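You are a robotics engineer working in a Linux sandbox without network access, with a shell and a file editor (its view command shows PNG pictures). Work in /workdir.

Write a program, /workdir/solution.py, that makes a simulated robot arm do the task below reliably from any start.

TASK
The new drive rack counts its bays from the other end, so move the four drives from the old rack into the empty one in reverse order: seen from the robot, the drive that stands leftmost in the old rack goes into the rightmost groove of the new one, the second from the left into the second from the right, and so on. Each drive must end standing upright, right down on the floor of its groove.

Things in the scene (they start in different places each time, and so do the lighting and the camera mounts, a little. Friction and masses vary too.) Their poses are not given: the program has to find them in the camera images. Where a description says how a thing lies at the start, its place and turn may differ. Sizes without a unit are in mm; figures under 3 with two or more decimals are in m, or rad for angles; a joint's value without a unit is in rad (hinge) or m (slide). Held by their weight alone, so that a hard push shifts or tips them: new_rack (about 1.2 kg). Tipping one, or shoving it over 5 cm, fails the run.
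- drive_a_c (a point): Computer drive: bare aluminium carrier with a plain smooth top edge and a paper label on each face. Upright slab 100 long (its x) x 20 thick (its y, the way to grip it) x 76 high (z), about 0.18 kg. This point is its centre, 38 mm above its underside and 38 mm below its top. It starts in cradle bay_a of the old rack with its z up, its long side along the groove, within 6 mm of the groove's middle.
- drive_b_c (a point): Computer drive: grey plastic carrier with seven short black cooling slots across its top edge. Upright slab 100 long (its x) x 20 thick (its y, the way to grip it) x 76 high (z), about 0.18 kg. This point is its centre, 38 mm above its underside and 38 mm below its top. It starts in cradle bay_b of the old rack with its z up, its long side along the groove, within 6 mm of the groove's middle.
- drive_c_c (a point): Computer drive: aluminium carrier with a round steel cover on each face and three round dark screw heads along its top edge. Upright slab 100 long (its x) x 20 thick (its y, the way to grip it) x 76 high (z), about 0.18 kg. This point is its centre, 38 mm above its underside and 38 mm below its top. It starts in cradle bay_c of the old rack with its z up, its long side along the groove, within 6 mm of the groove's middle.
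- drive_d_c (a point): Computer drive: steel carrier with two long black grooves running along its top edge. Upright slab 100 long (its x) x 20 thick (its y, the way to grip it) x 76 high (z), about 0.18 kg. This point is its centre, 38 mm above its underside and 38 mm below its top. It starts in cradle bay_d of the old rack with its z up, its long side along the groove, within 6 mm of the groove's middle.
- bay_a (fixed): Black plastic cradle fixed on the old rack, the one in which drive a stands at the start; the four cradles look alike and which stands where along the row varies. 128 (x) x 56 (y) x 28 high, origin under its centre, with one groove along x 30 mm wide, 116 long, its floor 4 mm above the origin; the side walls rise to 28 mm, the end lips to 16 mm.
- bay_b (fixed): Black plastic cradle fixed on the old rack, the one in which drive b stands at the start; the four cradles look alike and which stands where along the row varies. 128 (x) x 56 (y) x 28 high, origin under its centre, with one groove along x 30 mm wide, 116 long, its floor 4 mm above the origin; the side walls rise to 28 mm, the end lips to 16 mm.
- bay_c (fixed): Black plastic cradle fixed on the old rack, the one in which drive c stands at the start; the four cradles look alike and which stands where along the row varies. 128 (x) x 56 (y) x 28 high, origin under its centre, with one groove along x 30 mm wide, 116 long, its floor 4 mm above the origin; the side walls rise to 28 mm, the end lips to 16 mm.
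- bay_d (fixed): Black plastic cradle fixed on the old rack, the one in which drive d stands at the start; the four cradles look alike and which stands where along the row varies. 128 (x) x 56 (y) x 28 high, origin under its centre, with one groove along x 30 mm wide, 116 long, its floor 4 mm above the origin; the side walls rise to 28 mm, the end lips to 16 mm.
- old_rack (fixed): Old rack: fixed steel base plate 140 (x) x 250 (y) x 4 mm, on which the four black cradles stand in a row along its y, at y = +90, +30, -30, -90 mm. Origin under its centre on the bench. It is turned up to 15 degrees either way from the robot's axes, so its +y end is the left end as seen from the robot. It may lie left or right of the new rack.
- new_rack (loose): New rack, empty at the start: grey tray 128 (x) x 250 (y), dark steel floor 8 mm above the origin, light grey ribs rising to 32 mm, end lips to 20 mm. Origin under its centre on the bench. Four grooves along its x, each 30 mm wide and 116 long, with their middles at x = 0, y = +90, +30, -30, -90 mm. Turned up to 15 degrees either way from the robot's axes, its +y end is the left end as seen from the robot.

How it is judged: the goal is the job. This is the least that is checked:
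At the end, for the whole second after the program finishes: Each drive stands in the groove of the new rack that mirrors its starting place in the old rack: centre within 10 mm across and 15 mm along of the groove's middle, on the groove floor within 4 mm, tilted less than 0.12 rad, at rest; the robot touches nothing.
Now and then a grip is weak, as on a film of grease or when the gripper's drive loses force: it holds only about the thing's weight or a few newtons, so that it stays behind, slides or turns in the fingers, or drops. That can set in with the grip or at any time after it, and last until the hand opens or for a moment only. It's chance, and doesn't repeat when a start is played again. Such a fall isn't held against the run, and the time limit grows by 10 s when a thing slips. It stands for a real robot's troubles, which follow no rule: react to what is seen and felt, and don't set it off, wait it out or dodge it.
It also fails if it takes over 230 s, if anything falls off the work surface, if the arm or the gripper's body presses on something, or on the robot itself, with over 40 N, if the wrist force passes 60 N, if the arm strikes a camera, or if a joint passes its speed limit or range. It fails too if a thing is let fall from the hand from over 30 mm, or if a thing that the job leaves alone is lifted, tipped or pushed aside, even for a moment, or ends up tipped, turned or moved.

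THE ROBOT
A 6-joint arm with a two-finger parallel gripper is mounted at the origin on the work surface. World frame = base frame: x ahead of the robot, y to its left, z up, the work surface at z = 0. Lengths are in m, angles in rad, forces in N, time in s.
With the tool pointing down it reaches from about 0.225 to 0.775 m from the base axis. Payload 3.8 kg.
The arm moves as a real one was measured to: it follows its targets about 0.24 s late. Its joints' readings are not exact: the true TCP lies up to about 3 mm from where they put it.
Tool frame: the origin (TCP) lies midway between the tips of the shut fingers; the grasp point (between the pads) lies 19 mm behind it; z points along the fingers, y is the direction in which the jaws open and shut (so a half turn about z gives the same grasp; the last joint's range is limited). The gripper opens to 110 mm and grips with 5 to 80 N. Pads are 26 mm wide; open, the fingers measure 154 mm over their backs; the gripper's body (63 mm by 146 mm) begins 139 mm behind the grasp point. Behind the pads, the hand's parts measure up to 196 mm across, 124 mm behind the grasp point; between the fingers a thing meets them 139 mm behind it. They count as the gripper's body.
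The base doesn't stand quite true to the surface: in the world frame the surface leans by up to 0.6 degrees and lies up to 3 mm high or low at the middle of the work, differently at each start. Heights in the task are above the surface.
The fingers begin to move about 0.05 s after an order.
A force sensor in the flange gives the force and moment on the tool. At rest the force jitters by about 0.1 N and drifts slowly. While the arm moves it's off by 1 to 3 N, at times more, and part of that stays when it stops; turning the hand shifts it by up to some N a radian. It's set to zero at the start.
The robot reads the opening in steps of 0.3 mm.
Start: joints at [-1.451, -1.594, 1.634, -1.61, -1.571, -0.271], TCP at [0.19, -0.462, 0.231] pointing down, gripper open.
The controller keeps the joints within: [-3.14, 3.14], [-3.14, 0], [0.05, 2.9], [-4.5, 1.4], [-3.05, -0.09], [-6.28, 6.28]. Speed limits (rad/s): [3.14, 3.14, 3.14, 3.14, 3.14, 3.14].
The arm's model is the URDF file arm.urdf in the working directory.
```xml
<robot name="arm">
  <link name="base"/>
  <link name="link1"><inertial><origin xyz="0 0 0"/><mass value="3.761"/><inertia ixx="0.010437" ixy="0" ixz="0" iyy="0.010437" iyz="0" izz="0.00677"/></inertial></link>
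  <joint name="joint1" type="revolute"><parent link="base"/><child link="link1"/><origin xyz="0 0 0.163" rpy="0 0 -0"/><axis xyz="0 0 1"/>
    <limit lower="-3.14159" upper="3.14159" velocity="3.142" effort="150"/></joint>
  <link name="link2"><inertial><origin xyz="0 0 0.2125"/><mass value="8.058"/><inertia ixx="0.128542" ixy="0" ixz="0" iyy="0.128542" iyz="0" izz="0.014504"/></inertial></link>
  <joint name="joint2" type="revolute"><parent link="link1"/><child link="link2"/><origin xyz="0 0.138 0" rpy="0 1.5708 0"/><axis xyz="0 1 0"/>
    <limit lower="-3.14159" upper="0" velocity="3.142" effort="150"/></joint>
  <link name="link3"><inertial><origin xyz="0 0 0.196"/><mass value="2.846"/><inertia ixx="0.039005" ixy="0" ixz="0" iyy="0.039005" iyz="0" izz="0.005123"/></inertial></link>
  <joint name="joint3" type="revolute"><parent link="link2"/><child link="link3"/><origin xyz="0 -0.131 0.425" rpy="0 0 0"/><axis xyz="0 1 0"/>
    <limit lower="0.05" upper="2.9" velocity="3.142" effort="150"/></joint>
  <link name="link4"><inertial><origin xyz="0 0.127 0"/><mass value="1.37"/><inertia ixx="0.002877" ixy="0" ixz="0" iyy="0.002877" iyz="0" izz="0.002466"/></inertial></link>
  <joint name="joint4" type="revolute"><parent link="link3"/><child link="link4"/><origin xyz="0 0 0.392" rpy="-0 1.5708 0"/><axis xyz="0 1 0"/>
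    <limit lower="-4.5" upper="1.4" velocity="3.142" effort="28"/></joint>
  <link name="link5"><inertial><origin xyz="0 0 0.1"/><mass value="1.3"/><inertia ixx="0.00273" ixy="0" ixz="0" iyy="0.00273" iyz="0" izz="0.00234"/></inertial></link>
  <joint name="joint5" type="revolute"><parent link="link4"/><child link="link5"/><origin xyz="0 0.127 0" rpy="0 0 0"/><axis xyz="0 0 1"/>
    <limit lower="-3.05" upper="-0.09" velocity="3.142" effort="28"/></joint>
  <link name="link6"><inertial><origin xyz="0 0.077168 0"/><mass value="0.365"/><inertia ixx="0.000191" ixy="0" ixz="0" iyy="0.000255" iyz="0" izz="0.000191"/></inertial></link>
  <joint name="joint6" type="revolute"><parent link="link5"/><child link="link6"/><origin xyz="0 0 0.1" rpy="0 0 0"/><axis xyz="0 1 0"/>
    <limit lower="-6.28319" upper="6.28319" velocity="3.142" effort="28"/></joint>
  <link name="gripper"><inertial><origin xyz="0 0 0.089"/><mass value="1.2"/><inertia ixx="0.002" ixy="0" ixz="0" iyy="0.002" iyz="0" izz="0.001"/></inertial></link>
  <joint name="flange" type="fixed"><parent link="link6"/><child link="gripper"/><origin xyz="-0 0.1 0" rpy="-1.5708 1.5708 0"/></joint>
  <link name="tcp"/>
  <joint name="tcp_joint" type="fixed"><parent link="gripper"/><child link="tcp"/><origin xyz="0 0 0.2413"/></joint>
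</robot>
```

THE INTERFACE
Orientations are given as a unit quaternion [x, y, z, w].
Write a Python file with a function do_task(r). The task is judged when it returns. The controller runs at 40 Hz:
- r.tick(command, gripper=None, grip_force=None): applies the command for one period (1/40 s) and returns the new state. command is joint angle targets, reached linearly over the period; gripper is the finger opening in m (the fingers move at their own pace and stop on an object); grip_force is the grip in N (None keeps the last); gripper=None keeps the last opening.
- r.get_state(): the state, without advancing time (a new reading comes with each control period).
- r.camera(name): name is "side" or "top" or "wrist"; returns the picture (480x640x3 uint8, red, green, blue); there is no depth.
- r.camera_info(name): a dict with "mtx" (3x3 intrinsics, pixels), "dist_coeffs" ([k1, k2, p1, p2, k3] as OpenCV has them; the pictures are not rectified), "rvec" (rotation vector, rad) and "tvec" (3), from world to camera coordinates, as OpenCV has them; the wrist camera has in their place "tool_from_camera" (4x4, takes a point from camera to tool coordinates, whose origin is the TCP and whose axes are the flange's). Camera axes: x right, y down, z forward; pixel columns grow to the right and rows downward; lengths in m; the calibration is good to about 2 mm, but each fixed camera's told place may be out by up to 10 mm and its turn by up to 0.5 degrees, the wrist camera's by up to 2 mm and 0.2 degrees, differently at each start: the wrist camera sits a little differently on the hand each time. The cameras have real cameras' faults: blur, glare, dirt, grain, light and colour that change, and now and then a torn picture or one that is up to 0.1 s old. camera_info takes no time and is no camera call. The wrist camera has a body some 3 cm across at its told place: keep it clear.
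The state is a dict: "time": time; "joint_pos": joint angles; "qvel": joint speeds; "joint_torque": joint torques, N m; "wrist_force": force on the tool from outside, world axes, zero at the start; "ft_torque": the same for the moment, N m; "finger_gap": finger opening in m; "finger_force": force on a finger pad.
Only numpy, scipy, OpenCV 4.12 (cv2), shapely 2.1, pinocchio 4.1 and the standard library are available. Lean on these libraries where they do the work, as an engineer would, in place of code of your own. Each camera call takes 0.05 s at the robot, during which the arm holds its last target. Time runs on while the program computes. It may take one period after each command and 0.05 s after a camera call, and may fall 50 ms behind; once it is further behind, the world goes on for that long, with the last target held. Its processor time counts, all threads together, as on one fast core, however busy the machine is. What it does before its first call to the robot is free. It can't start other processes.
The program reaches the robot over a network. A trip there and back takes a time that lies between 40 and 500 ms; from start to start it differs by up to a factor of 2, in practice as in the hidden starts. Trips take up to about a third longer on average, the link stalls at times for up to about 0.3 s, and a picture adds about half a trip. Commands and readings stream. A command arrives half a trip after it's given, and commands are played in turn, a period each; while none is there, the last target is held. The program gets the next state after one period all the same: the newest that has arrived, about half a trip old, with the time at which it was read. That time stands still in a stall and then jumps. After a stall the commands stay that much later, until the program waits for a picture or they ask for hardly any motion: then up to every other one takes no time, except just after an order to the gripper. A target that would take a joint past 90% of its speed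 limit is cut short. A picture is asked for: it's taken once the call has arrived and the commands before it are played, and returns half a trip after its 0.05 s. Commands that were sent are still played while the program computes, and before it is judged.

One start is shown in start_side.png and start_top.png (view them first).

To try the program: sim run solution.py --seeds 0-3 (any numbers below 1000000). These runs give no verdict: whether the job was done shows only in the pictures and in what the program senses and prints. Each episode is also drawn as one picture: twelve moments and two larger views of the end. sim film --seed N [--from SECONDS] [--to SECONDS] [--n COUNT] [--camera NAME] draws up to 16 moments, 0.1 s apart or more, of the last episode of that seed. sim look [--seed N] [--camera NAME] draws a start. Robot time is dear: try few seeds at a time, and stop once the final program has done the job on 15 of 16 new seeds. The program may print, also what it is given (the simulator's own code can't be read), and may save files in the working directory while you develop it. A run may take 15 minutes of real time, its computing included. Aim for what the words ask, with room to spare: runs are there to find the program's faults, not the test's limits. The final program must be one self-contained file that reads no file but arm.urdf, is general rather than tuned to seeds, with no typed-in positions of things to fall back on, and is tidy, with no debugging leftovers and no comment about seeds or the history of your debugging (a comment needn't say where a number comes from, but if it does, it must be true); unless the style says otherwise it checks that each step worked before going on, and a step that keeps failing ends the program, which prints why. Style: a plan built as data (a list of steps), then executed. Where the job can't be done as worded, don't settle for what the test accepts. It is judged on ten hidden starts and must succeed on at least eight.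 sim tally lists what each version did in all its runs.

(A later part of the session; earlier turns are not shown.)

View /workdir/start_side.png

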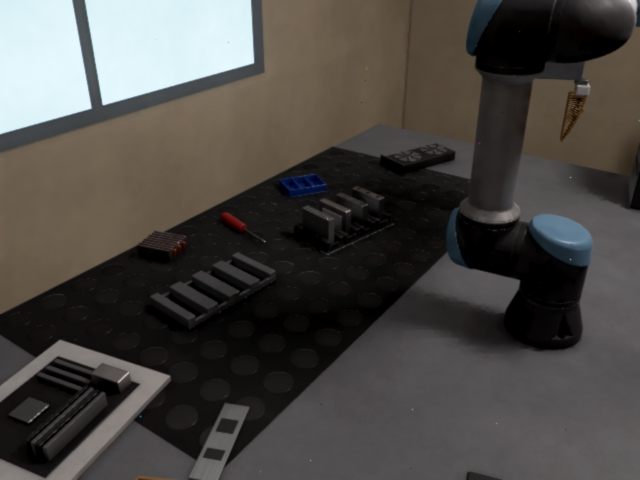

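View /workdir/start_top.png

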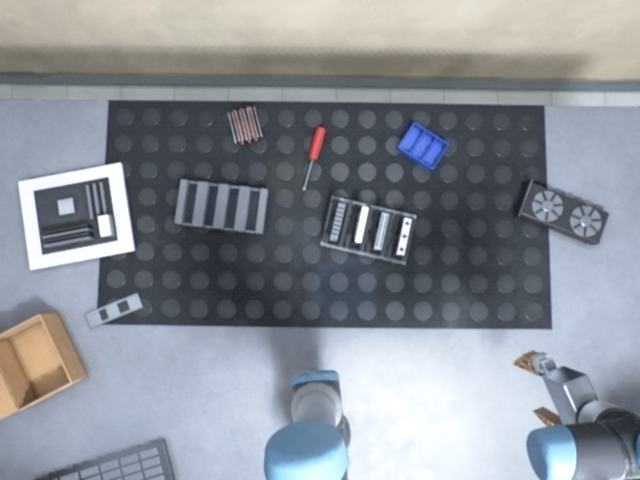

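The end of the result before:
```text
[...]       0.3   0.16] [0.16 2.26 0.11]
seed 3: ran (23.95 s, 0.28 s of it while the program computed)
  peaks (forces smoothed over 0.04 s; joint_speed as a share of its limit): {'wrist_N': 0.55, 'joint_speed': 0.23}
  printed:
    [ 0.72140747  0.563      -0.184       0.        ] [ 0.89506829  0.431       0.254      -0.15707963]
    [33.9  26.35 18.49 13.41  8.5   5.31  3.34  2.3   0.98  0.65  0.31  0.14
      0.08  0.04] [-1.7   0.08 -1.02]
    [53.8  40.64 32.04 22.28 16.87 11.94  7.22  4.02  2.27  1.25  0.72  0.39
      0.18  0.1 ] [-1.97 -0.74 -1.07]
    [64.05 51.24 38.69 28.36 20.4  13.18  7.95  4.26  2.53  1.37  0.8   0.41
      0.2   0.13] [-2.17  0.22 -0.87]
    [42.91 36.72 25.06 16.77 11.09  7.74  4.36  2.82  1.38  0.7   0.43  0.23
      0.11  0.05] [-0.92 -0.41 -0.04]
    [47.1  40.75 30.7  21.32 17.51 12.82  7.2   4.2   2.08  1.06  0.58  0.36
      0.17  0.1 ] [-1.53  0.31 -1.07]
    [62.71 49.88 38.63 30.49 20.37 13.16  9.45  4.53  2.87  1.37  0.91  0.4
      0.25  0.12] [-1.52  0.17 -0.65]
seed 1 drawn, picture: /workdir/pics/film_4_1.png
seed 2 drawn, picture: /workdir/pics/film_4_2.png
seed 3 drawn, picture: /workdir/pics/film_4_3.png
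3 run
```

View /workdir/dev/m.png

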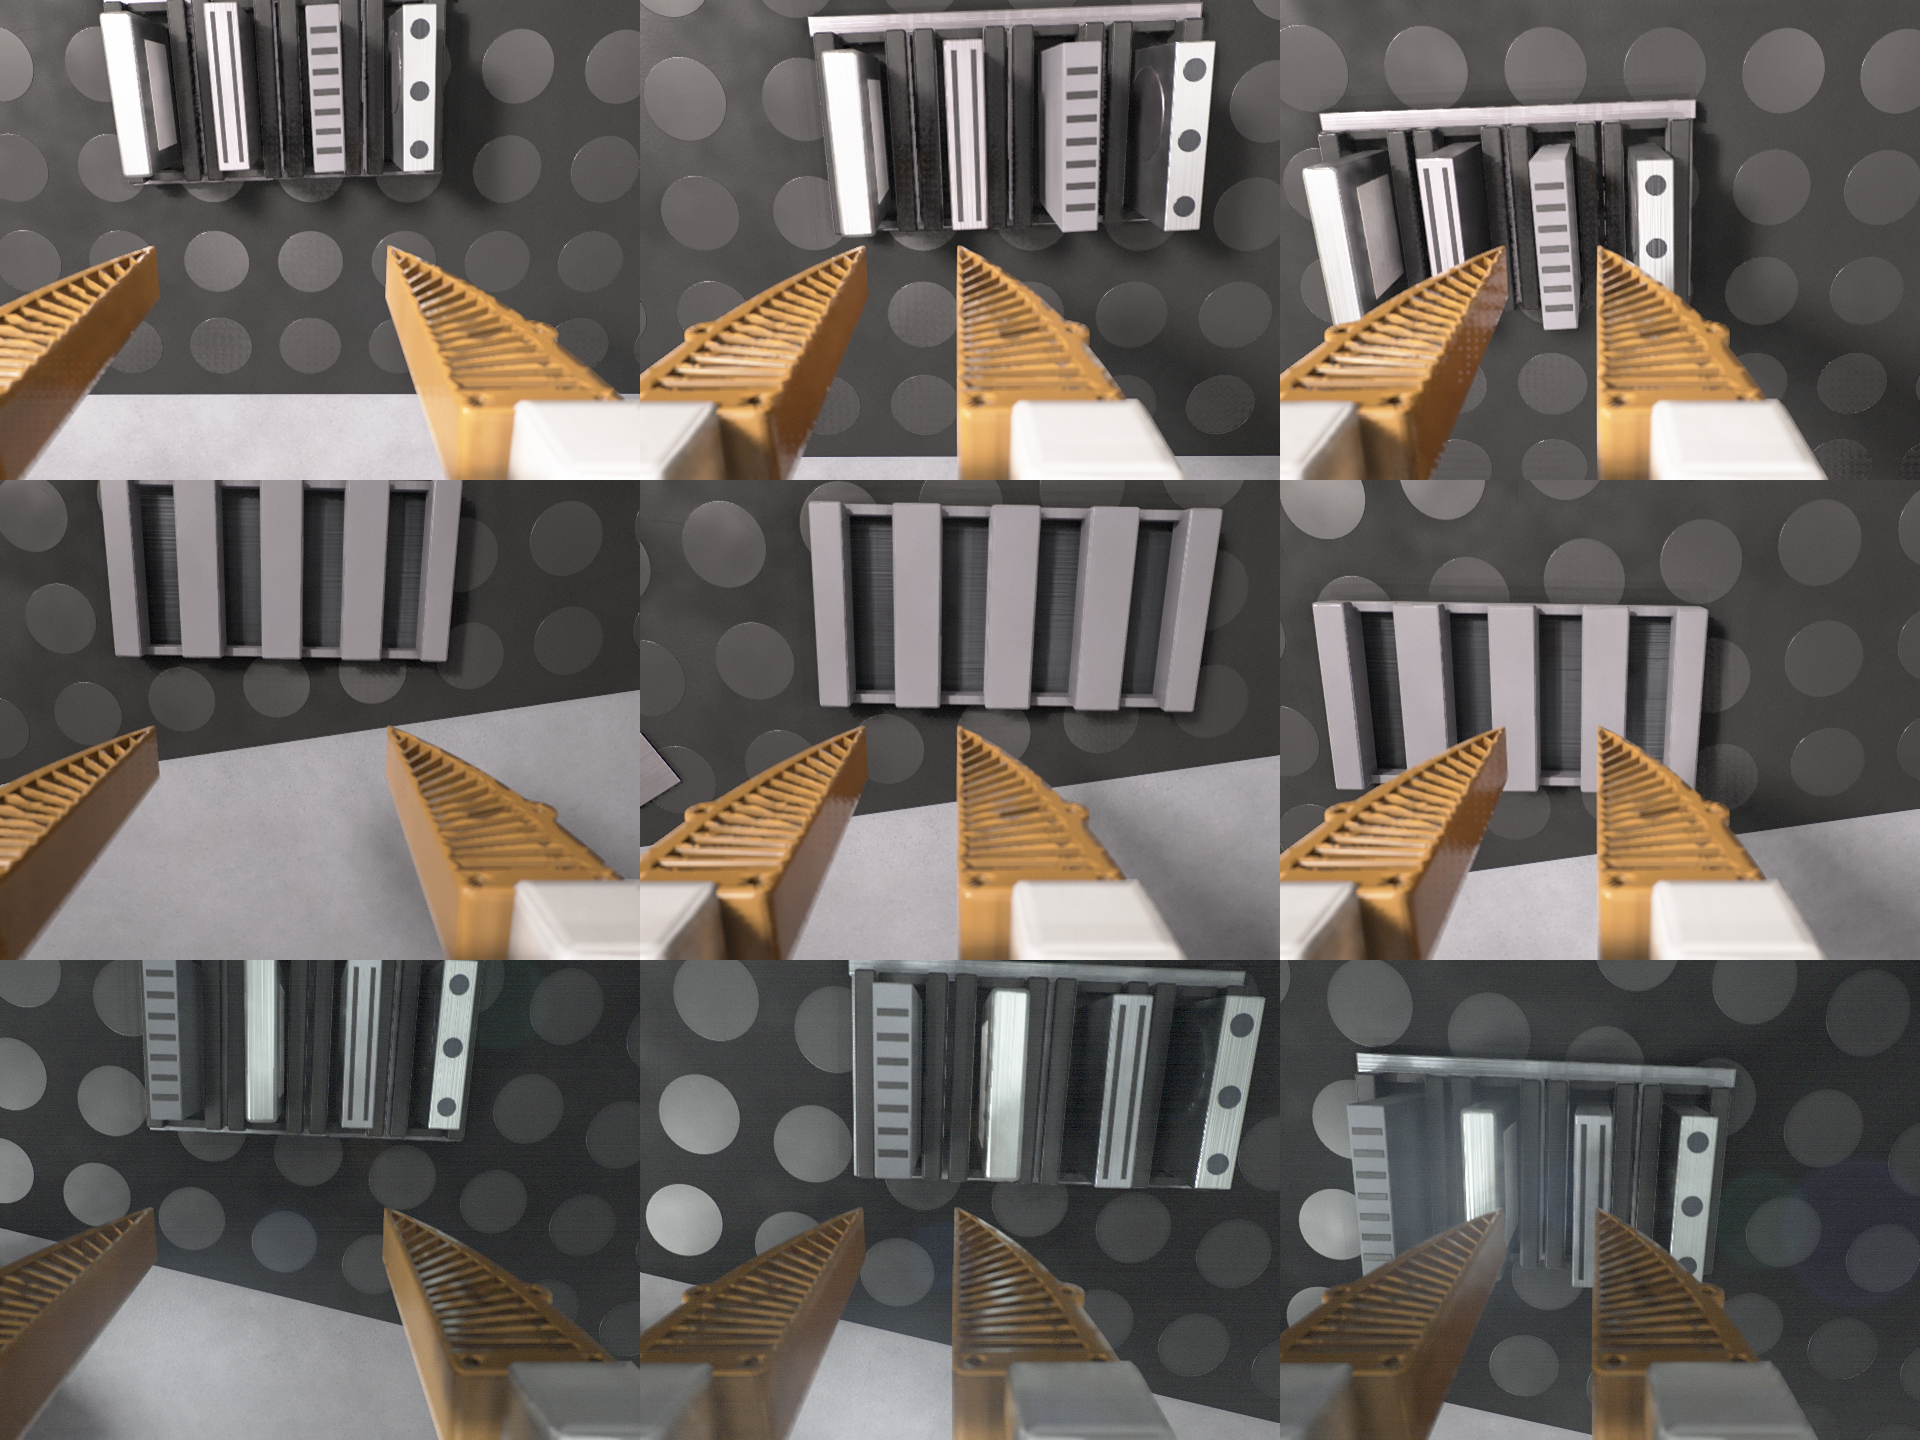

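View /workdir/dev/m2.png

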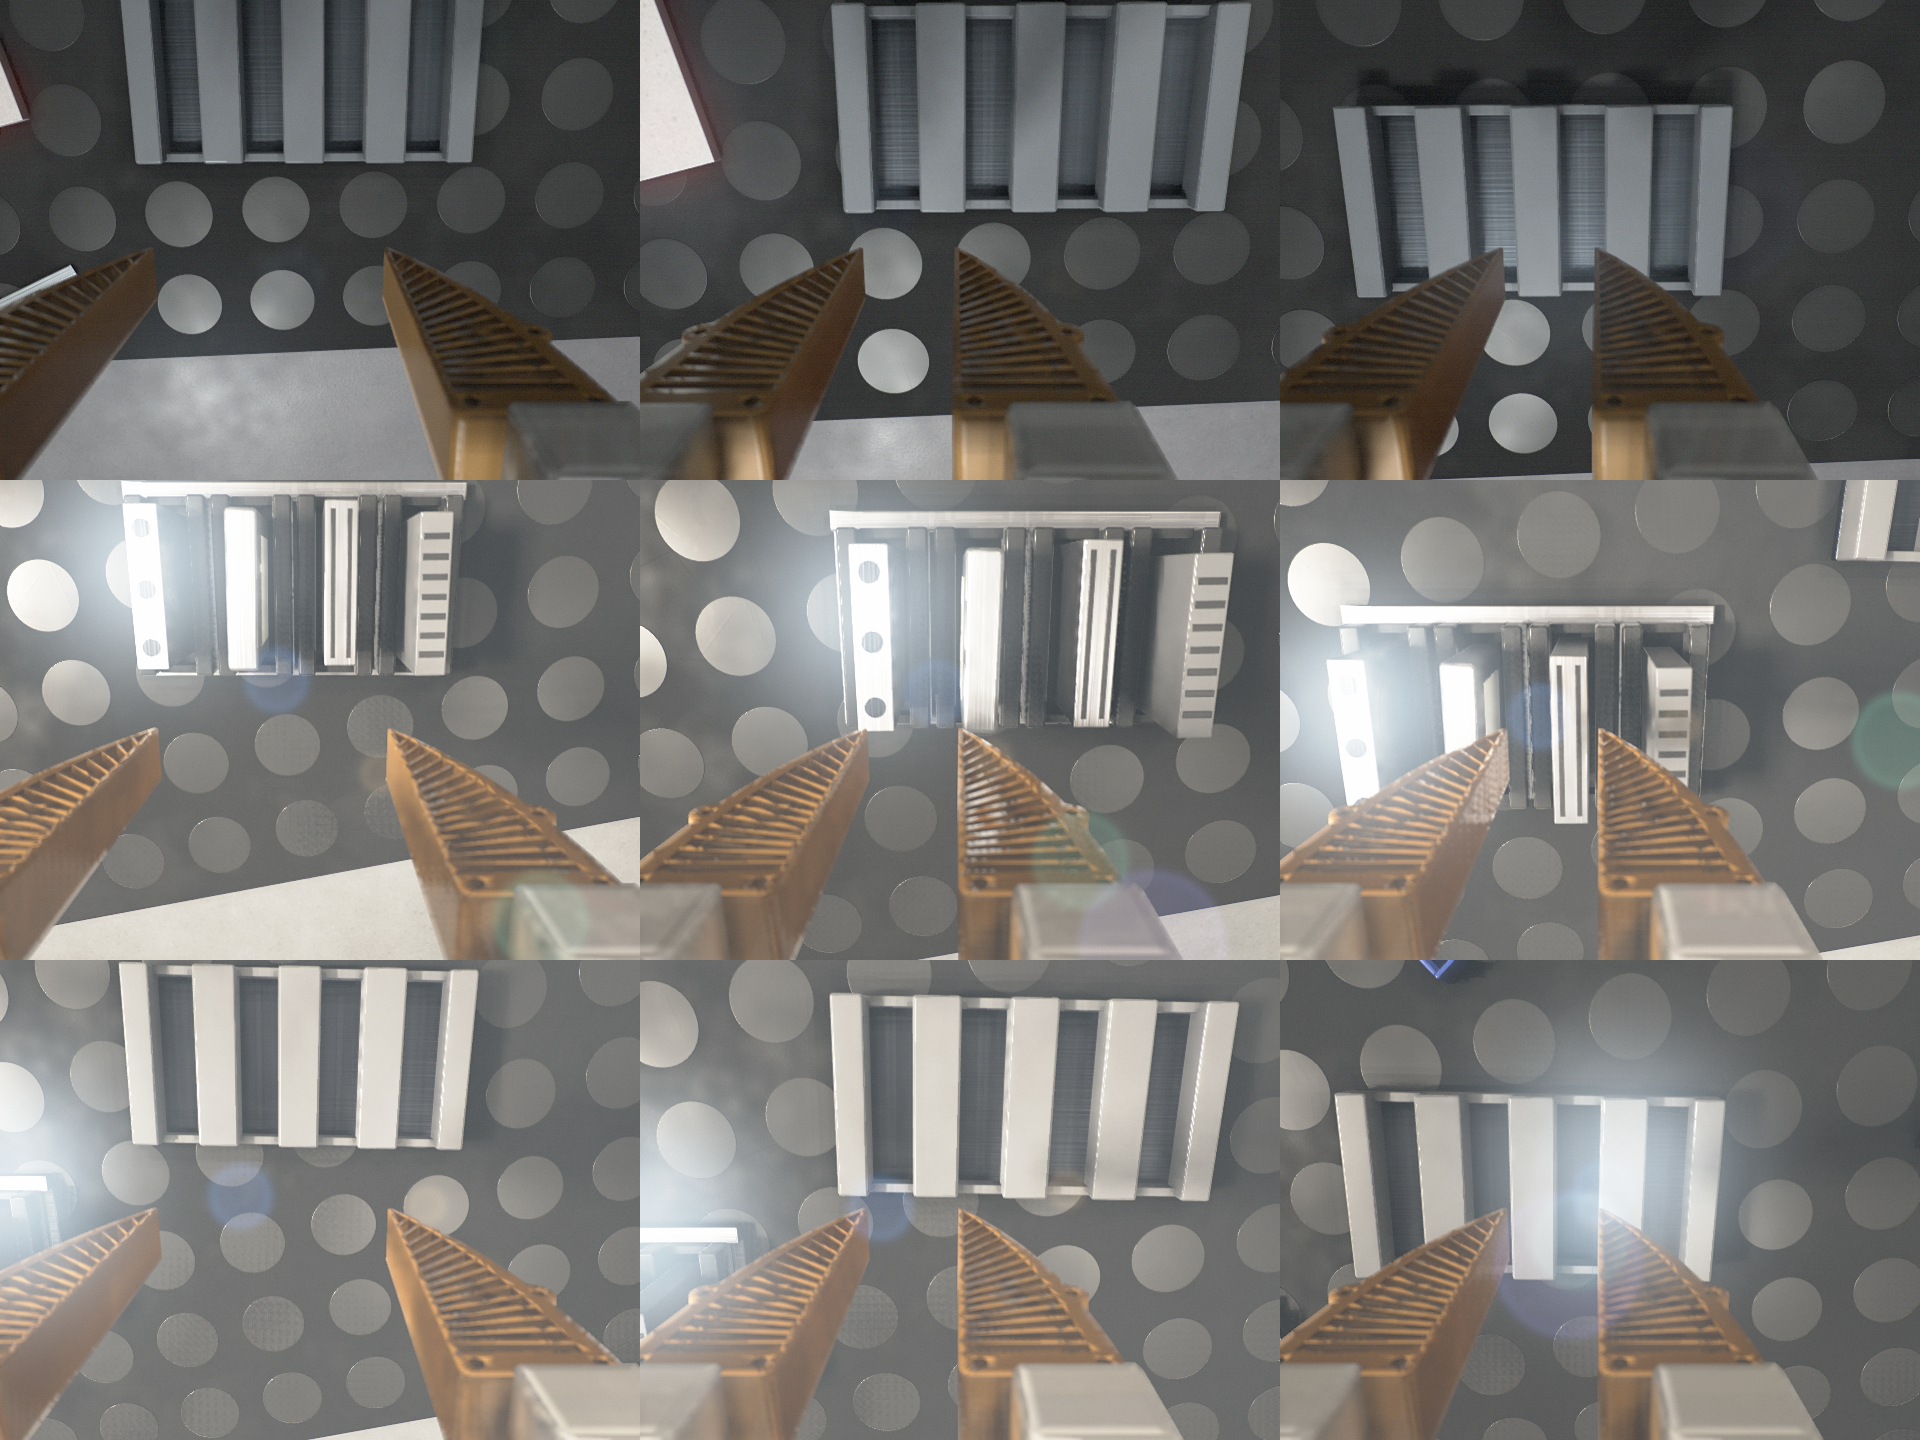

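```bash
cd /workdir; cat > dev/a_vision.py <<'E'
"""Move four drives from the old rack into the new one, in reverse order.

The top camera finds the racks roughly; box models fitted to the edges in wrist
pictures give the racks, the drives and the drive in the hand. A drive is drawn
out along its groove, carried low across the bench in front of the racks and
slid into its new groove, so it never hangs over another drive or far above a
support. The plan is a list of steps, each of which checks its own result.
"""
from collections import namedtuple
from itertools import product

import cv2
import numpy as np
import pinocchio as pin
from scipy.optimize import differential_evolution
from scipy.spatial.transform import Rotation
from shapely import MultiPoint

cv2.setNumThreads(1)

# Sizes of the things (m).
DRIVE_HALF = np.array([0.050, 0.010, 0.038])
GROOVE_Y = (0.09, 0.03, -0.03, -0.09)      # left to right, seen from the robot
FLOOR_Z, LIP_Z, RIB_Z = 0.008, 0.020, 0.032  # the same in both racks
RACK_HALF = np.array([0.070, 0.125, 0.0])


class Trouble(Exception):
    """A step did not have the result it should."""


# ---------------------------------------------------------------- geometry

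def pose(x=0.0, y=0.0, z=0.0, roll=0.0, pitch=0.0, yaw=0.0):
    return poses(np.array([[x, y, z, roll, pitch, yaw]]))[0]


def poses(rows):
    """4x4 transforms from rows of x, y, z, roll, pitch, yaw."""
    T = np.tile(np.eye(4), (len(rows), 1, 1))
    T[:, :3, :3] = Rotation.from_euler("xyz", rows[:, 3:]).as_matrix()
    T[:, :3, 3] = rows[:, :3]
    return T


inv = np.linalg.inv


def apply(T, points):
    return points @ T[:3, :3].T + T[:3, 3]


def yaw_of(T):
    return np.arctan2(-T[0, 1], T[1, 1])


def tilt_of(T):
    return np.arccos(np.clip(T[2, 2], -1, 1))


def corners(T, half=DRIVE_HALF):
    return apply(T, np.array(list(product((-1, 1), repeat=3))) * half)


def footprint(*point_sets):
    return MultiPoint(np.vstack(point_sets)[:, :2]).convex_hull


class Shape:
    """Boxes (centre, half size), with sample points along their edges."""

    def __init__(self, boxes, spacing, tops_only):
        self.boxes = [(np.array(c, float), np.array(h, float)) for c, h in boxes]
        axes, rows = np.eye(3), []
        for (centre, half), along, sa, sb in product(self.boxes, range(3), (-1, 1), (-1, 1)):
            a, b = sa * axes[(along + 1) % 3], sb * axes[(along + 2) % 3]
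            on_top = a[2] + b[2] > 0
            if on_top or not tops_only:
                count = max(5, round(2 * half[along] / spacing))
                for u in (np.arange(count) + 0.75) / (count + 0.5) * 2 - 1:
                    rows.append([centre + (a + b + u * axes[along]) * half, axes[along], a, b])
        self.points, self.along, self.face_a, self.face_b = np.float32(rows).transpose(1, 0, 2)


DRIVE = Shape([((0, 0, 0), DRIVE_HALF)], 0.010, tops_only=False)
NEW_RACK = Shape([((0, y, 0.016), (0.064, half, 0.016)) for y, half in
                  ((-0.115, 0.010), (-0.06, 0.015), (0, 0.015), (0.06, 0.015), (0.115, 0.010))],
                 0.012, tops_only=True)
OLD_RACK = Shape([((0, 0, 0.002), (0.070, 0.125, 0.002))] +
                 [((0, y + side, 0.018), (0.064, 0.0065, 0.014))
                  for y in GROOVE_Y for side in (-0.0215, 0.0215)], 0.015, tops_only=True)


def seat(rack, groove):
    """Pose of a drive standing in the middle of a groove."""
    return rack @ pose(0, GROOVE_Y[groove], FLOOR_Z + DRIVE_HALF[2])


# ------------------------------------------------------------------ vision

def find_stripes(image, info, height, bright, avoid=None):
    """Rack pose at which a pattern of bright stripes best matches a fixed camera's picture."""
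    cell = 0.003
    X, Y = np.mgrid[0.2:0.87:cell, -0.6:0.6:cell]
    pixels = cv2.projectPoints(np.dstack([X, Y, np.full_like(X, height)]).reshape(-1, 3),
                               info["rvec"], info["tvec"], info["mtx"], info["dist_coeffs"])[0]
    plan = cv2.remap(np.sqrt(image.mean(2, dtype="f4")),
                     np.float32(pixels).reshape(*X.shape, 2), None, cv2.INTER_LINEAR)
    a, b = np.mgrid[-36:37, -56:57] * cell
    X, Y = X[36:-36, 56:-56], Y[36:-36, 56:-56]
    yaws, scores = np.radians(np.arange(-18, 19, 3)), []
    for yaw in yaws:
        x, y = np.cos(yaw) * a + np.sin(yaw) * b, np.cos(yaw) * b - np.sin(yaw) * a
        off_groove = abs(y[..., None] - GROOVE_Y).min(-1)
        template = cv2.GaussianBlur(np.float32(bright(abs(x), abs(y), off_groove)), (0, 0), 1)
        mask = np.float32((abs(x) < 0.076) & (abs(y) < 0.143))
        scores.append(cv2.matchTemplate(plan, template, cv2.TM_CCOEFF_NORMED, mask=mask))
    scores = np.nan_to_num(np.array(scores), posinf=0, neginf=0)
    if avoid is not None:
        scores[:, np.hypot(X - avoid[0, 3], Y - avoid[1, 3]) < 0.22] = 0
    k, i, j = np.unravel_index(scores.argmax(), scores.shape)
    return pose(X[i, j], Y[i, j], yaw=yaws[k]), scores[k, i, j]


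def find_racks(image, info):
    """Rough poses of the old and the new rack, and the poorer of the two matches."""
    new, new_match = find_stripes(image, info, RIB_Z,
                                  lambda x, y, off: (x < 0.064) & (y < 0.125) & (off > 0.015))
    old, old_match = find_stripes(image, info, FLOOR_Z + 2 * DRIVE_HALF[2],
                                  lambda x, y, off: (x < 0.05) & (off < 0.01), avoid=new)
    return old, new, min(old_match, new_match)


class View:
    """A wrist picture as maps of edge strength, one for each direction of edge."""

    DIRECTIONS = 12

    def __init__(self, image, info, tool, gap):
        self.K = np.array(info["mtx"])
        self.tool = tool
        self.camera = tool @ info["tool_from_camera"]
        grey = cv2.undistort(image.mean(2, dtype="f4"), self.K, np.array(info["dist_coeffs"]))
        v, u = np.mgrid[-8:9, -8:9]
        sharp, wide = [], []
        for angle in np.arange(self.DIRECTIONS) * np.pi / self.DIRECTIONS:
            along = u * np.cos(angle) + v * np.sin(angle)
            across = v * np.cos(angle) - u * np.sin(angle)
            kernel = across * np.exp(-across ** 2 / 2 - along ** 2 / 24)
            step = abs(cv2.filter2D(grey, -1, np.float32(2 * kernel / abs(kernel).sum())))
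            sharp.append(step)
        sharp = np.array(sharp)
        sharp *= (sharp / (sharp.max(0) + 1e-3)) ** 2   # an edge counts in its own direction only
        for step in sharp:
            peak = cv2.dilate(step, np.ones((5, 5))) + 1e-3
            step[:] = (step / peak) ** 2 * peak / (peak + 12)
            wide.append(cv2.GaussianBlur(cv2.dilate(step, np.ones((5, 5))), (0, 0), 2))
        self.sharp, self.wide = sharp, np.array(wide)
        self.hand = np.zeros(grey.shape, np.uint8)
        profile = ((-0.001, 0.002), (0.004, 0.002), (0.022, -0.04), (0.034, -0.11), (-0.001, -0.11))
        mount = ((-0.001, -0.10), (0.05, -0.10), (0.05, -0.15), (-0.001, -0.15))
        for side, part in product((-1, 1), (profile, mount)):
            points = np.array([(x, side * (gap / 2 + y), z) for y, z in part for x in (-0.015, 0.015)])
            outline = self.project(apply(inv(info["tool_from_camera"]), points))
            cv2.fillConvexPoly(self.hand, cv2.convexHull(np.int32(outline)), 1)

    def project(self, points):
        return points[..., :2] / points[..., 2:] * np.diag(self.K)[:2] + self.K[:2, 2]

    def depth(self, things):
        """Half-size depth picture of the hand and of the given (shape, pose) pairs."""
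        depth = np.where(self.hand[::2, ::2], 0, 9).astype("f4")
        v, u = 2 * np.indices(depth.shape)
        rays = np.float32(np.dstack([u, v, np.ones_like(u)]) @ inv(self.K).T)
        for shape, T in things:
            eye = inv(T) @ self.camera
            for centre, half in shape.boxes:
                outline = self.project(corners(inv(eye) @ pose(*centre), half)) / 2
                (u0, v0), (u1, v1) = np.int32(np.clip([outline.min(0), outline.max(0) + 2], 0, 999))
                slope = rays[v0:v1, u0:u1] @ eye[:3, :3].T + 1e-9
                lo, hi = (centre - half - eye[:3, 3]) / slope, (centre + half - eye[:3, 3]) / slope
                near, far = np.minimum(lo, hi).max(-1), np.maximum(lo, hi).min(-1)
                patch = depth[v0:v1, u0:u1]
                patch[:] = np.minimum(patch, np.where(near < far, near, 9))
        return depth

    def edges(self, shape, candidates, depth, sharp):
        """Edge strength at each sample point of each candidate pose, and which are in sight."""
        T = np.float32(inv(self.camera) @ candidates)
        R, t = T[:, :3, :3], T[:, :3, 3:]
        x, y, z = (R @ shape.points.T + t).transpose(1, 0, 2)
        dx, dy, dz = (R @ shape.along.T).transpose(1, 0, 2)
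        eye = -(t.transpose(0, 2, 1) @ R)[:, 0]
        facing = [eye @ n.T > (n * shape.points).sum(1) for n in (shape.face_a, shape.face_b)]
        (fx, _, cx), (_, fy, cy) = np.float32(self.K[:2])
        u, v = fx * x / z + cx, fy * y / z + cy
        rows, cols = self.hand.shape
        seen = (facing[0] | facing[1]) & (u > 2) & (u < cols - 3) & (v > 2) & (v < rows - 3)
        u, v = u * seen, v * seen
        i, j = v.astype(int), u.astype(int)
        seen &= z < depth[i // 2, j // 2] + 0.006
        angle = np.arctan2(dy * z - y * dz, dx * z - x * dz)
        k = np.rint(angle * (self.DIRECTIONS / np.pi)).astype(int) % self.DIRECTIONS
        maps, at = (self.sharp if sharp else self.wide).ravel(), (k * rows + i) * cols + j
        a, b = u - np.floor(u), v - np.floor(v)
        strength = ((maps[at] * (1 - a) + maps[at + 1] * a) * (1 - b) +
                    (maps[at + cols] * (1 - a) + maps[at + cols + 1] * a) * b)
        return strength, seen


Fit = namedtuple("Fit", "pose score strength")


def fit(shape, views, guess, spread, others=(), place=None, effort=1):
    """The pose within guess +- spread (x, y, z, roll, pitch, yaw) that best explains the edges.

    `others` are things that may hide the shape; `place` may constrain the candidate poses.
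    The score ranks fits in the same views; the strength is the mean over the edges in sight.
    """
    spread = np.array(spread, float)
    free = spread > 0
    depths = [view.depth(others) for view in views]

    def candidates(values):
        rows = np.zeros((values.shape[1], 6))
        rows[:, free] = values.T * spread[free]
        T = guess @ poses(rows)
        return place(T) if place else T

    def measure(values, sharp):
        T = candidates(values)
        found = [view.edges(shape, T, depth, sharp) for view, depth in zip(views, depths)]
        strength, seen = (np.hstack(part) for part in zip(*found))
        return ((strength - 0.15) * seen).mean(1), (strength * seen).sum(1) / (seen.sum(1) + 5)

    rng = np.random.default_rng(0)
    population = rng.uniform(-1, 1, (3000 * effort, free.sum()))
    population = population[np.argsort(-measure(population.T, False)[0])[:60 * effort]]
    population[-1] = 0
    for sharp, strategy, rounds in ((False, "rand1bin", 25 * effort), (True, "best1bin", 40)):
        result = differential_evolution(
            lambda values: -measure(values, sharp)[0], [(-1, 1)] * free.sum(), strategy=strategy,
            init=population, maxiter=rounds, tol=1e-3, mutation=(0.3, 0.8), polish=False,
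            vectorized=True, updating="deferred", rng=rng)
        population = result.population
    best = result.x[:, None]
    score, strength = measure(best, True)
    return Fit(candidates(best)[0], score[0], strength[0])

E
cat > dev/util.py <<'E'
import cv2,numpy as np
from scipy.spatial.transform import Rotation
def p6(T): return "[%6.1f %6.1f %6.1f | %5.1f %5.1f %5.1f]"%(*(T[:3,3]*1e3),*Rotation.from_matrix(T[:3,:3]).as_euler('xyz',degrees=True))
def draw(im,view,shape,T,others=(),col=(0,255,0)):
    s,seen=view.edges(shape,T[None],view.depth(others),True)
    M=np.linalg.inv(view.camera)@T
    uv=view.project(shape.points@M[:3,:3].T+M[:3,3])
    for p,a,b in zip(uv,s[0],seen[0]):
        if b: cv2.circle(im,tuple(np.int32(p*16)),24,col if a>.2 else (0,0,255),-1,cv2.LINE_AA,4)
    cv2.drawContours(im,cv2.findContours(view.hand,0,1)[0],-1,(255,0,0),1)
def mont(ims,c,f):
    ims=list(ims)
    while len(ims)%c: ims.append(ims[0]*0)
    cv2.imwrite(f,np.vstack([np.hstack(ims[i:i+c]) for i in range(0,len(ims),c)]))
E
cat > dev/t1.py <<'E'
from a_vision import *
from util import *
import pickle,glob,time
out=[]
for f in sorted(glob.glob('dev/v_*')):
    d=pickle.load(open(f,'rb'));old,new,m=find_racks(d['top'],d['info']['top']);print(p6(old),p6(new),m)
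    t=time.time();V=[View(im,d['info']['wrist'],T,g) for (im,T),g in zip(d['w'],[.11,.044,.044]*2)];print('view',(time.time()-t)/6)
    I=[a[0][...,::-1].copy() for a in d['w']]
    sp=(.02,.02,.008,0,0,.08)
    for vs in (V[3:4],V[4:5],V[5:6],V[4:6]):
        t=time.time();F=fit(NEW_RACK,vs,new,sp);print('new',p6(F.pose),'%.2f %.2f'%F[1:],round(time.time()-t,2))
    F=fit(NEW_RACK,vs,F.pose,(.002,.002,.003,.02,.02,.01));print('new',p6(F.pose),'%.2f %.2f'%F[1:])
    draw(I[4],V[4],NEW_RACK,F.pose)
    oth=[(DRIVE,seat(old,i)) for i in range(4)]+[(OLD_RACK,old)]
    for vs in (V[1:2],V[2:3],V[1:3]):
        F=fit(OLD_RACK,vs,old,sp,oth);print('old',p6(F.pose),'%.2f %.2f'%F[1:])
    O=F.pose
    for k in (1,2):draw(I[k],V[k],OLD_RACK,O,oth,(0,255,255))
    for i in range(4):
        for vs in (V[1:2],V[1:3]):
            o=oth[:i]+oth[i+1:]
            t=time.time();F=fit(DRIVE,vs,seat(old,i),sp,o);print(' d',i,p6(inv(seat(O,i))@F.pose),'%.2f %.2f'%F[1:],round(time.time()-t,2))
        for k in (1,2):draw(I[k],V[k],DRIVE,F.pose,o)
    out+=[I[1],I[2],I[4]]
mont(out,3,'dev/m.png')
E
OMP_NUM_THREADS=1 python3 dev/t1.py
```

View /workdir/dev/m.png

```text
[ 563.0 -183.0    0.0 |   0.0   0.0   0.0] [ 431.0  252.0    0.0 |   0.0   0.0  -9.0] 0.7224495
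view 0.15247766176859537
new [ 430.4  257.2   -5.6 |   0.0   0.0  -9.9] 0.43 0.64 0.07
new [ 430.1  256.9   -6.0 |   0.0   0.0 -10.0] 0.53 0.66 0.05
new [ 431.7  256.8   -4.3 |   0.0   0.0  -9.9] 0.41 0.62 0.06
new [ 430.2  257.1   -5.4 |   0.0   0.0  -9.9] 0.42 0.59 0.1
new [ 430.4  257.1   -5.3 |   0.3  -0.7 -10.0] 0.43 0.61
old [ 561.6 -179.8   -5.4 |   0.0   0.0   2.1] 0.16 0.39
old [ 562.2 -180.0   -5.3 |   0.0   0.0   2.1] 0.15 0.39
old [ 561.7 -179.9   -5.4 |   0.0   0.0   2.0] 0.15 0.39
 d 0 [  -0.9    2.9   -1.3 |   0.0   0.0   0.3] 0.16 0.37 0.06
 d 0 [  -1.0    2.6    1.4 |   0.0   0.0   0.0] 0.12 0.34 0.08
 d 1 [  -3.7   15.1   -2.5 |   0.0   0.0  -3.6] 0.16 0.37 0.05
 d 1 [  17.6   15.8   -2.5 |   0.0   0.0  -3.0] 0.08 0.28 0.08
 d 2 [  -1.5   -2.8   -0.5 |   0.0   0.0   1.0] 0.28 0.63 0.05
 d 2 [  -1.4   -2.4    0.3 |   0.0   0.0   1.2] 0.33 0.64 0.07
 d 3 [  -3.2   -0.3   -1.0 |   0.0   0.0   0.4] 0.23 0.58 0.05
 d 3 [  -3.5   -0.5   -1.5 |   0.0   0.0   0.7] 0.17 0.50 0.08
[ 497.0 -243.0    0.0 |   0.0   0.0  12.0] [ 515.0  345.0    0.0 |   0.0   0.0  -3.0] 0.7035368
view 0.15229570865631104
new [ 525.1  330.7   -4.2 |   0.0   0.0  -2.8] 0.40 0.64 0.05
new [ 524.9  330.4   -4.4 |   0.0   0.0  -2.9] 0.47 0.60 0.06
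new [ 524.9  330.6   -4.0 |   0.0   0.0  -2.8] 0.38 0.56 0.05
new [ 524.8  330.5   -4.1 |   0.0   0.0  -2.9] 0.42 0.58 0.11
new [ 524.9  330.6   -4.1 |   0.4   0.5  -2.9] 0.43 0.60
old [ 501.0 -260.6   -2.4 |   0.0   0.0  12.8] 0.16 0.39
old [ 501.3 -259.7   -1.2 |   0.0   0.0  12.7] 0.09 0.32
old [ 501.1 -260.6   -2.9 |   0.0   0.0  12.6] 0.12 0.36
 d 0 [   0.4   -1.1   -0.2 |   0.0   0.0   0.5] 0.27 0.55 0.06
 d 0 [   0.3   -1.1    0.9 |   0.0   0.0   0.4] 0.18 0.49 0.09
 d 1 [  -0.3   -1.2   -5.1 |   0.0   0.0   1.1] 0.21 0.46 0.06
 d 1 [  -0.3   -1.2   -4.9 |   0.0   0.0   1.1] 0.12 0.36 0.08
 d 2 [   0.0   -2.0   -0.1 |   0.0   0.0   1.0] 0.20 0.44 0.05
 d 2 [  13.1   15.0    1.0 |   0.0   0.0   0.2] 0.09 0.27 0.1
 d 3 [   1.7    2.0   -0.5 |   0.0   0.0   0.2] 0.20 0.45 0.05
 d 3 [   1.5    2.3   -0.0 |   0.0   0.0   0.2] 0.20 0.46 0.08
[ 563.0   87.0    0.0 |   0.0   0.0 -12.0] [ 653.0 -270.0    0.0 |   0.0   0.0 -12.0] 0.7372122
view 0.12991456190745035
new [ 640.2 -275.3   -7.2 |   0.0   0.0 -13.1] 0.46 0.59 0.06
new [ 639.9 -275.2   -7.2 |   0.0   0.0 -13.1] 0.47 0.60 0.05
new [ 639.9 -275.0   -6.6 |   0.0   0.0 -13.1] 0.31 0.51 0.05
new [ 639.9 -275.1   -6.9 |   0.0   0.0 -13.1] 0.39 0.56 0.08
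new [ 640.1 -275.1   -6.9 |   0.5  -0.4 -13.1] 0.40 0.58
old [ 544.7   82.7   -3.7 |   0.0   0.0 -12.2] 0.13 0.36
old [ 548.5   83.2    3.0 |   0.0   0.0 -11.7] 0.09 0.32
old [ 548.5   83.7    2.6 |   0.0   0.0 -11.8] 0.07 0.26
 d 0 [  -1.0   -2.6   -5.7 |   0.0   0.0  -0.2] 0.18 0.50 0.05
 d 0 [  -1.0   -2.8   -4.9 |   0.0   0.0  -0.2] 0.14 0.45 0.08
 d 1 [  -4.5   -1.7  -10.5 |   0.0   0.0  -1.7] 0.17 0.42 0.05
 d 1 [  -4.5   -0.2  -10.6 |   0.0   0.0  -1.1] 0.12 0.40 0.08
 d 2 [   0.4   -2.6   -6.7 |   0.0   0.0   0.1] 0.24 0.49 0.05
 d 2 [   0.4   -2.5   -6.5 |   0.0   0.0  -0.1] 0.25 0.54 0.07
 d 3 [  -6.5   -1.1   -7.7 |   0.0   0.0   0.8] 0.21 0.45 0.06
 d 3 [  -6.4   -0.6   -6.9 |   0.0   0.0   0.8] 0.17 0.44 0.08
```

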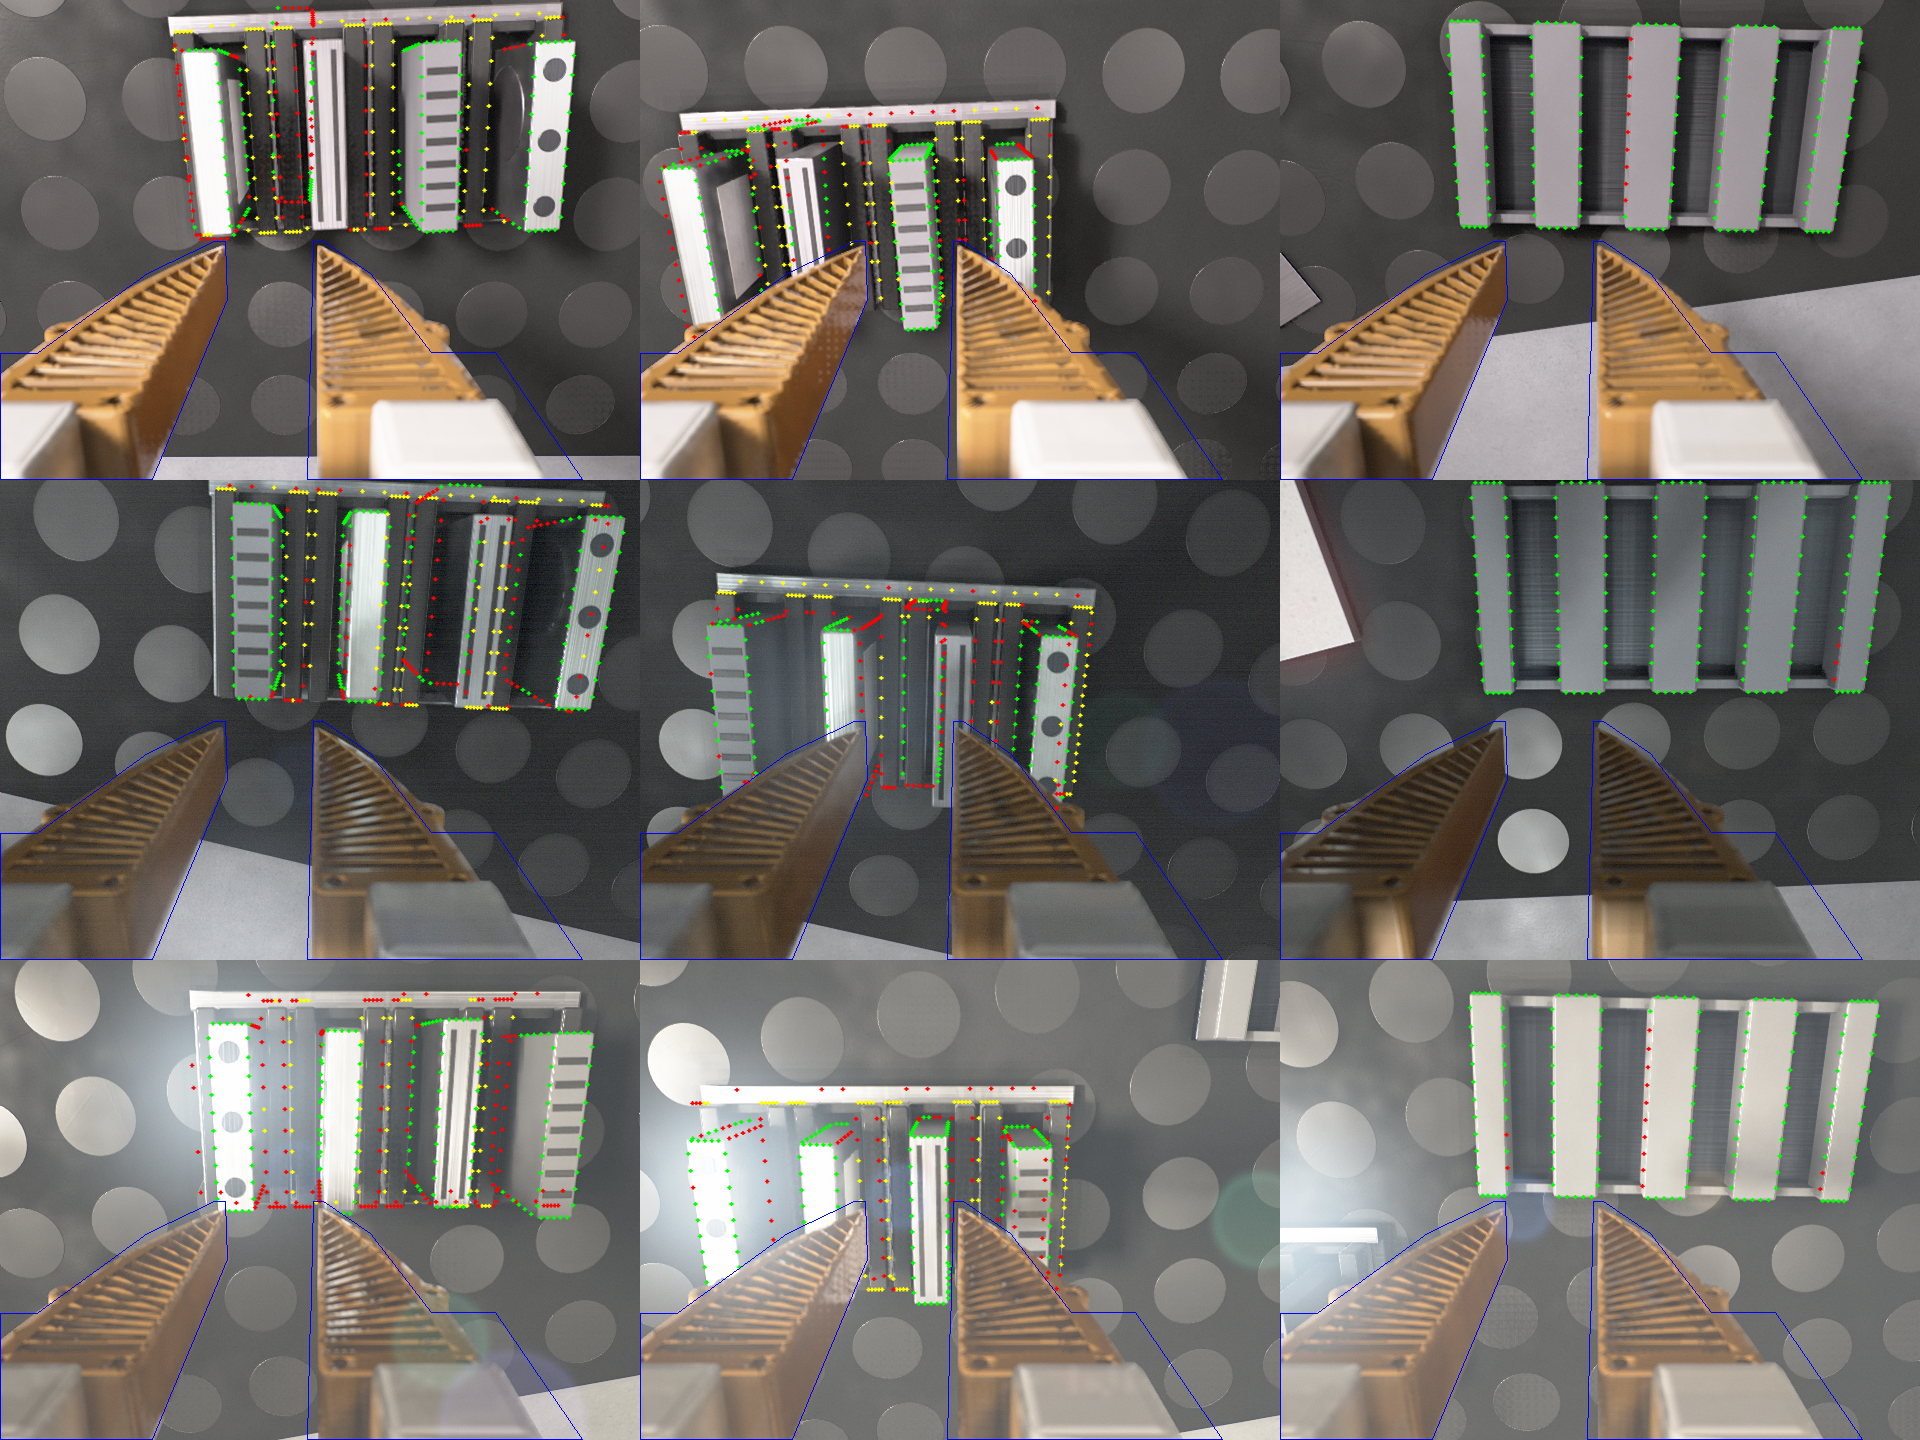

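```bash
cd /workdir; python3 - <<'E'
s=open('dev/a_vision.py').read()
a=s.index('class Shape:');b=s.index('DRIVE = Shape')
s=s[:a]+'''class Shape:
    """Boxes (centre, half size), with sample points along their edges.

    The edges of a top face run anticlockwise, which tells their brighter side from the darker.
    """

    def __init__(self, boxes, spacing, tops_only):
        self.boxes = [(np.array(c, float), np.array(h, float)) for c, h in boxes]
        axes, rows = np.eye(3), []
        for (centre, half), (i, j), sa, sb in product(self.boxes, ((2, 0), (2, 1), (0, 1)),
                                                      (-1, 1), (-1, 1)):
            a, b = sa * axes[i], sb * axes[j]
            if a[2] > 0 or not tops_only:
                along = np.cross(a, b)
                length = 2 * abs(along @ half)
                count = max(6, round(length / spacing)) if a[2] > 0 else 3
                for u in (np.arange(count) + 0.75) / (count + 0.5) * 2 - 1:
                    rows.append([centre + (a + b + u * along) * half, along, a, b])
        self.points, self.along, self.face_a, self.face_b = np.float32(rows).transpose(1, 0, 2)
        self.on_top = self.face_a[:, 2] > 0


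'''+s[b:]
a=s.index('        v, u = np.mgrid[-8:9');b=s.index('        self.hand = np.zeros')
s=s[:a]+'''        self.sharp, self.wide = self.edge_maps(grey)
'''+s[b:]
s=s.replace('''    def project(self, points):''','''    @classmethod
    def edge_maps(cls, grey):
        """Sharp and widened maps: directed edges round the full circle, then undirected ones."""
        n, block = cls.DIRECTIONS, np.ones((5, 5))
        v, u = np.mgrid[-5:6, -5:6]
        steps = []
        for angle in np.arange(n) * np.pi / n:
            along = u * np.cos(angle) + v * np.sin(angle)
            across = u * np.sin(angle) - v * np.cos(angle)
            kernel = across * np.exp(-across ** 2 / 2 - along ** 2 / 18)
            steps.append(cv2.filter2D(grey, -1, np.float32(2 * kernel / abs(kernel).sum())))
        strongest = np.abs(steps).max(0) + 1e-3
        sharp = np.empty((3 * n, *grey.shape), np.uint8)
        for k, step in enumerate(steps):
            step *= np.square(step / strongest)     # an edge counts in its own direction only
            for index, rise in ((k, np.maximum(step, 0)), (k + n, np.maximum(-step, 0))):
                peak = cv2.dilate(rise, block) + 1e-3
                sharp[index] = 255 * rise * rise / (peak * (peak + 15))
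        sharp[2 * n:] = np.maximum(sharp[:n], sharp[n:2 * n])
        return sharp, np.array([cv2.GaussianBlur(cv2.dilate(m, block), (9, 9), 2) for m in sharp])

    def project(self, points):''')
s=s.replace('''.astype(int) % self.DIRECTIONS
''','''.astype(int)
        k = np.where(shape.on_top, k % (2 * n), 2 * n + k % n)
''').replace("        k = np.rint(angle * (self.DIRECTIONS / np.pi))","        n = self.DIRECTIONS\n        k = np.rint(angle * (n / np.pi))").replace("return strength, seen","return strength / 255, seen")
s=s.replace("((-0.001, 0.002), (0.004, 0.002), (0.022, -0.04), (0.034, -0.11), (-0.001, -0.11))","((-0.001, 0.002), (0.004, 0.002), (0.028, -0.06), (0.034, -0.11), (-0.001, -0.11))")
open('dev/a_vision.py','w').write(s)
E
OMP_NUM_THREADS=1 python3 dev/t1.py
```

```text
[ 563.0 -183.0    0.0 |   0.0   0.0   0.0] [ 431.0  252.0    0.0 |   0.0   0.0  -9.0] 0.7224495
view 0.06875832875569661
new [ 430.4  257.2   -5.7 |   0.0   0.0  -9.9] 0.41 0.62 0.05
new [ 430.1  256.9   -6.0 |   0.0   0.0 -10.0] 0.51 0.64 0.05
new [ 431.6  256.8   -4.3 |   0.0   0.0  -9.9] 0.39 0.60 0.06
new [ 430.2  257.1   -5.5 |   0.0   0.0  -9.9] 0.39 0.57 0.08
new [ 430.4  257.1   -5.4 |   0.3  -0.7 -10.0] 0.41 0.58
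old [ 569.8 -179.5   -4.3 |   0.0   0.0   1.9] 0.09 0.27
old [ 573.7 -180.4   -2.5 |   0.0   0.0   2.0] 0.12 0.33
old [ 569.7 -180.1   -3.3 |   0.0   0.0   1.9] 0.04 0.20
 d 0 [  -8.8    3.7   -4.7 |   0.0   0.0   0.2] 0.19 0.37 0.04
 d 0 [  -9.3    2.5   -4.1 |   0.0   0.0   1.8] 0.13 0.33 0.06
 d 1 [  -6.3   -1.4   -2.9 |   0.0   0.0   0.5] 0.38 0.70 0.04
 d 1 [  -6.1   -1.4   -1.5 |   0.0   0.0   0.6] 0.30 0.64 0.05
 d 2 [  -9.3   -2.3   -2.4 |   0.0   0.0   1.1] 0.36 0.60 0.03
 d 2 [  -9.2   -2.0   -1.7 |   0.0   0.0   1.2] 0.38 0.62 0.05
 d 3 [ -11.2   -0.3   -4.0 |   0.0   0.0   0.6] 0.38 0.65 0.04
 d 3 [ -11.2    0.0   -3.4 |   0.0   0.0   0.7] 0.28 0.59 0.06
[ 497.0 -243.0    0.0 |   0.0   0.0  12.0] [ 515.0  345.0    0.0 |   0.0   0.0  -3.0] 0.7035368
view 0.07719027996063232
new [ 525.1  330.7   -4.2 |   0.0   0.0  -2.8] 0.37 0.62 0.06
new [ 524.9  330.4   -4.4 |   0.0   0.0  -2.9] 0.44 0.58 0.07
new [ 524.9  330.7   -4.0 |   0.0   0.0  -2.8] 0.35 0.53 0.06
new [ 524.9  330.6   -4.1 |   0.0   0.0  -2.9] 0.39 0.55 0.1
new [ 525.0  330.6   -4.1 |   0.4   0.1  -2.9] 0.40 0.57
old [ 501.1 -240.0    8.0 |   0.0   0.0  13.5] 0.04 0.20
old [ 512.2 -258.2   -2.7 |   0.0   0.0  12.6] 0.08 0.29
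old [ 502.3 -242.7    8.0 |   0.0   0.0  13.0] 0.00 0.15
 d 0 [  -4.2  -18.3  -10.9 |   0.0   0.0   0.1] 0.34 0.55 0.05
 d 0 [  -4.1  -18.2  -10.3 |   0.0   0.0   0.4] 0.24 0.50 0.07
 d 1 [  -5.3  -18.4  -16.0 |   0.0   0.0   0.7] 0.26 0.45 0.05
 d 1 [  -5.3  -18.3  -15.9 |   0.0   0.0   0.7] 0.16 0.38 0.06
 d 2 [  -5.5  -19.1  -10.9 |   0.0   0.0   0.6] 0.35 0.56 0.04
 d 2 [  -5.5  -18.8  -10.2 |   0.0   0.0   0.5] 0.30 0.57 0.06
 d 3 [  -4.2  -15.2  -11.6 |   0.0   0.0  -0.2] 0.34 0.55 0.04
 d 3 [  -4.3  -14.8  -10.9 |   0.0   0.0  -0.2] 0.30 0.55 0.06
[ 563.0   87.0    0.0 |   0.0   0.0 -12.0] [ 653.0 -270.0    0.0 |   0.0   0.0 -12.0] 0.7372122
view 0.06669700145721436
new [ 640.2 -275.3   -7.3 |   0.0   0.0 -13.1] 0.45 0.58 0.06
new [ 639.9 -275.2   -7.3 |   0.0   0.0 -13.1] 0.45 0.58 0.06
new [ 639.9 -274.9   -6.8 |   0.0   0.0 -13.1] 0.29 0.49 0.06
new [ 639.9 -275.1   -6.9 |   0.0   0.0 -13.1] 0.36 0.55 0.09
new [ 640.1 -275.1   -6.9 |   0.5  -0.4 -13.1] 0.38 0.56
old [ 553.1   84.2    5.8 |   0.0   0.0 -12.0] 0.06 0.22
old [ 558.2   81.5    5.5 |   0.0   0.0 -12.0] 0.11 0.34
old [ 557.6   80.8   -0.8 |   0.0   0.0 -12.0] 0.02 0.17
 d 0 [ -11.0   -1.9   -1.4 |   0.0   0.0   0.1] 0.32 0.58 0.04
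 d 0 [ -10.9   -1.8   -1.6 |   0.0   0.0   0.1] 0.22 0.51 0.06
 d 1 [ -14.1    0.9   -7.2 |   0.0   0.0  -0.9] 0.24 0.46 0.05
 d 1 [ -14.2    0.9   -7.2 |   0.0   0.0  -1.0] 0.16 0.43 0.07
 d 2 [  -9.0   -1.9   -3.9 |   0.0   0.0   0.3] 0.37 0.58 0.04
 d 2 [  -8.9   -1.7   -3.3 |   0.0   0.0   0.3] 0.37 0.62 0.06
 d 3 [ -15.6   -0.2   -4.4 |   0.0   0.0   1.1] 0.30 0.49 0.05
 d 3 [ -15.6    0.2   -3.8 |   0.0   0.0   1.1] 0.23 0.49 0.07
```

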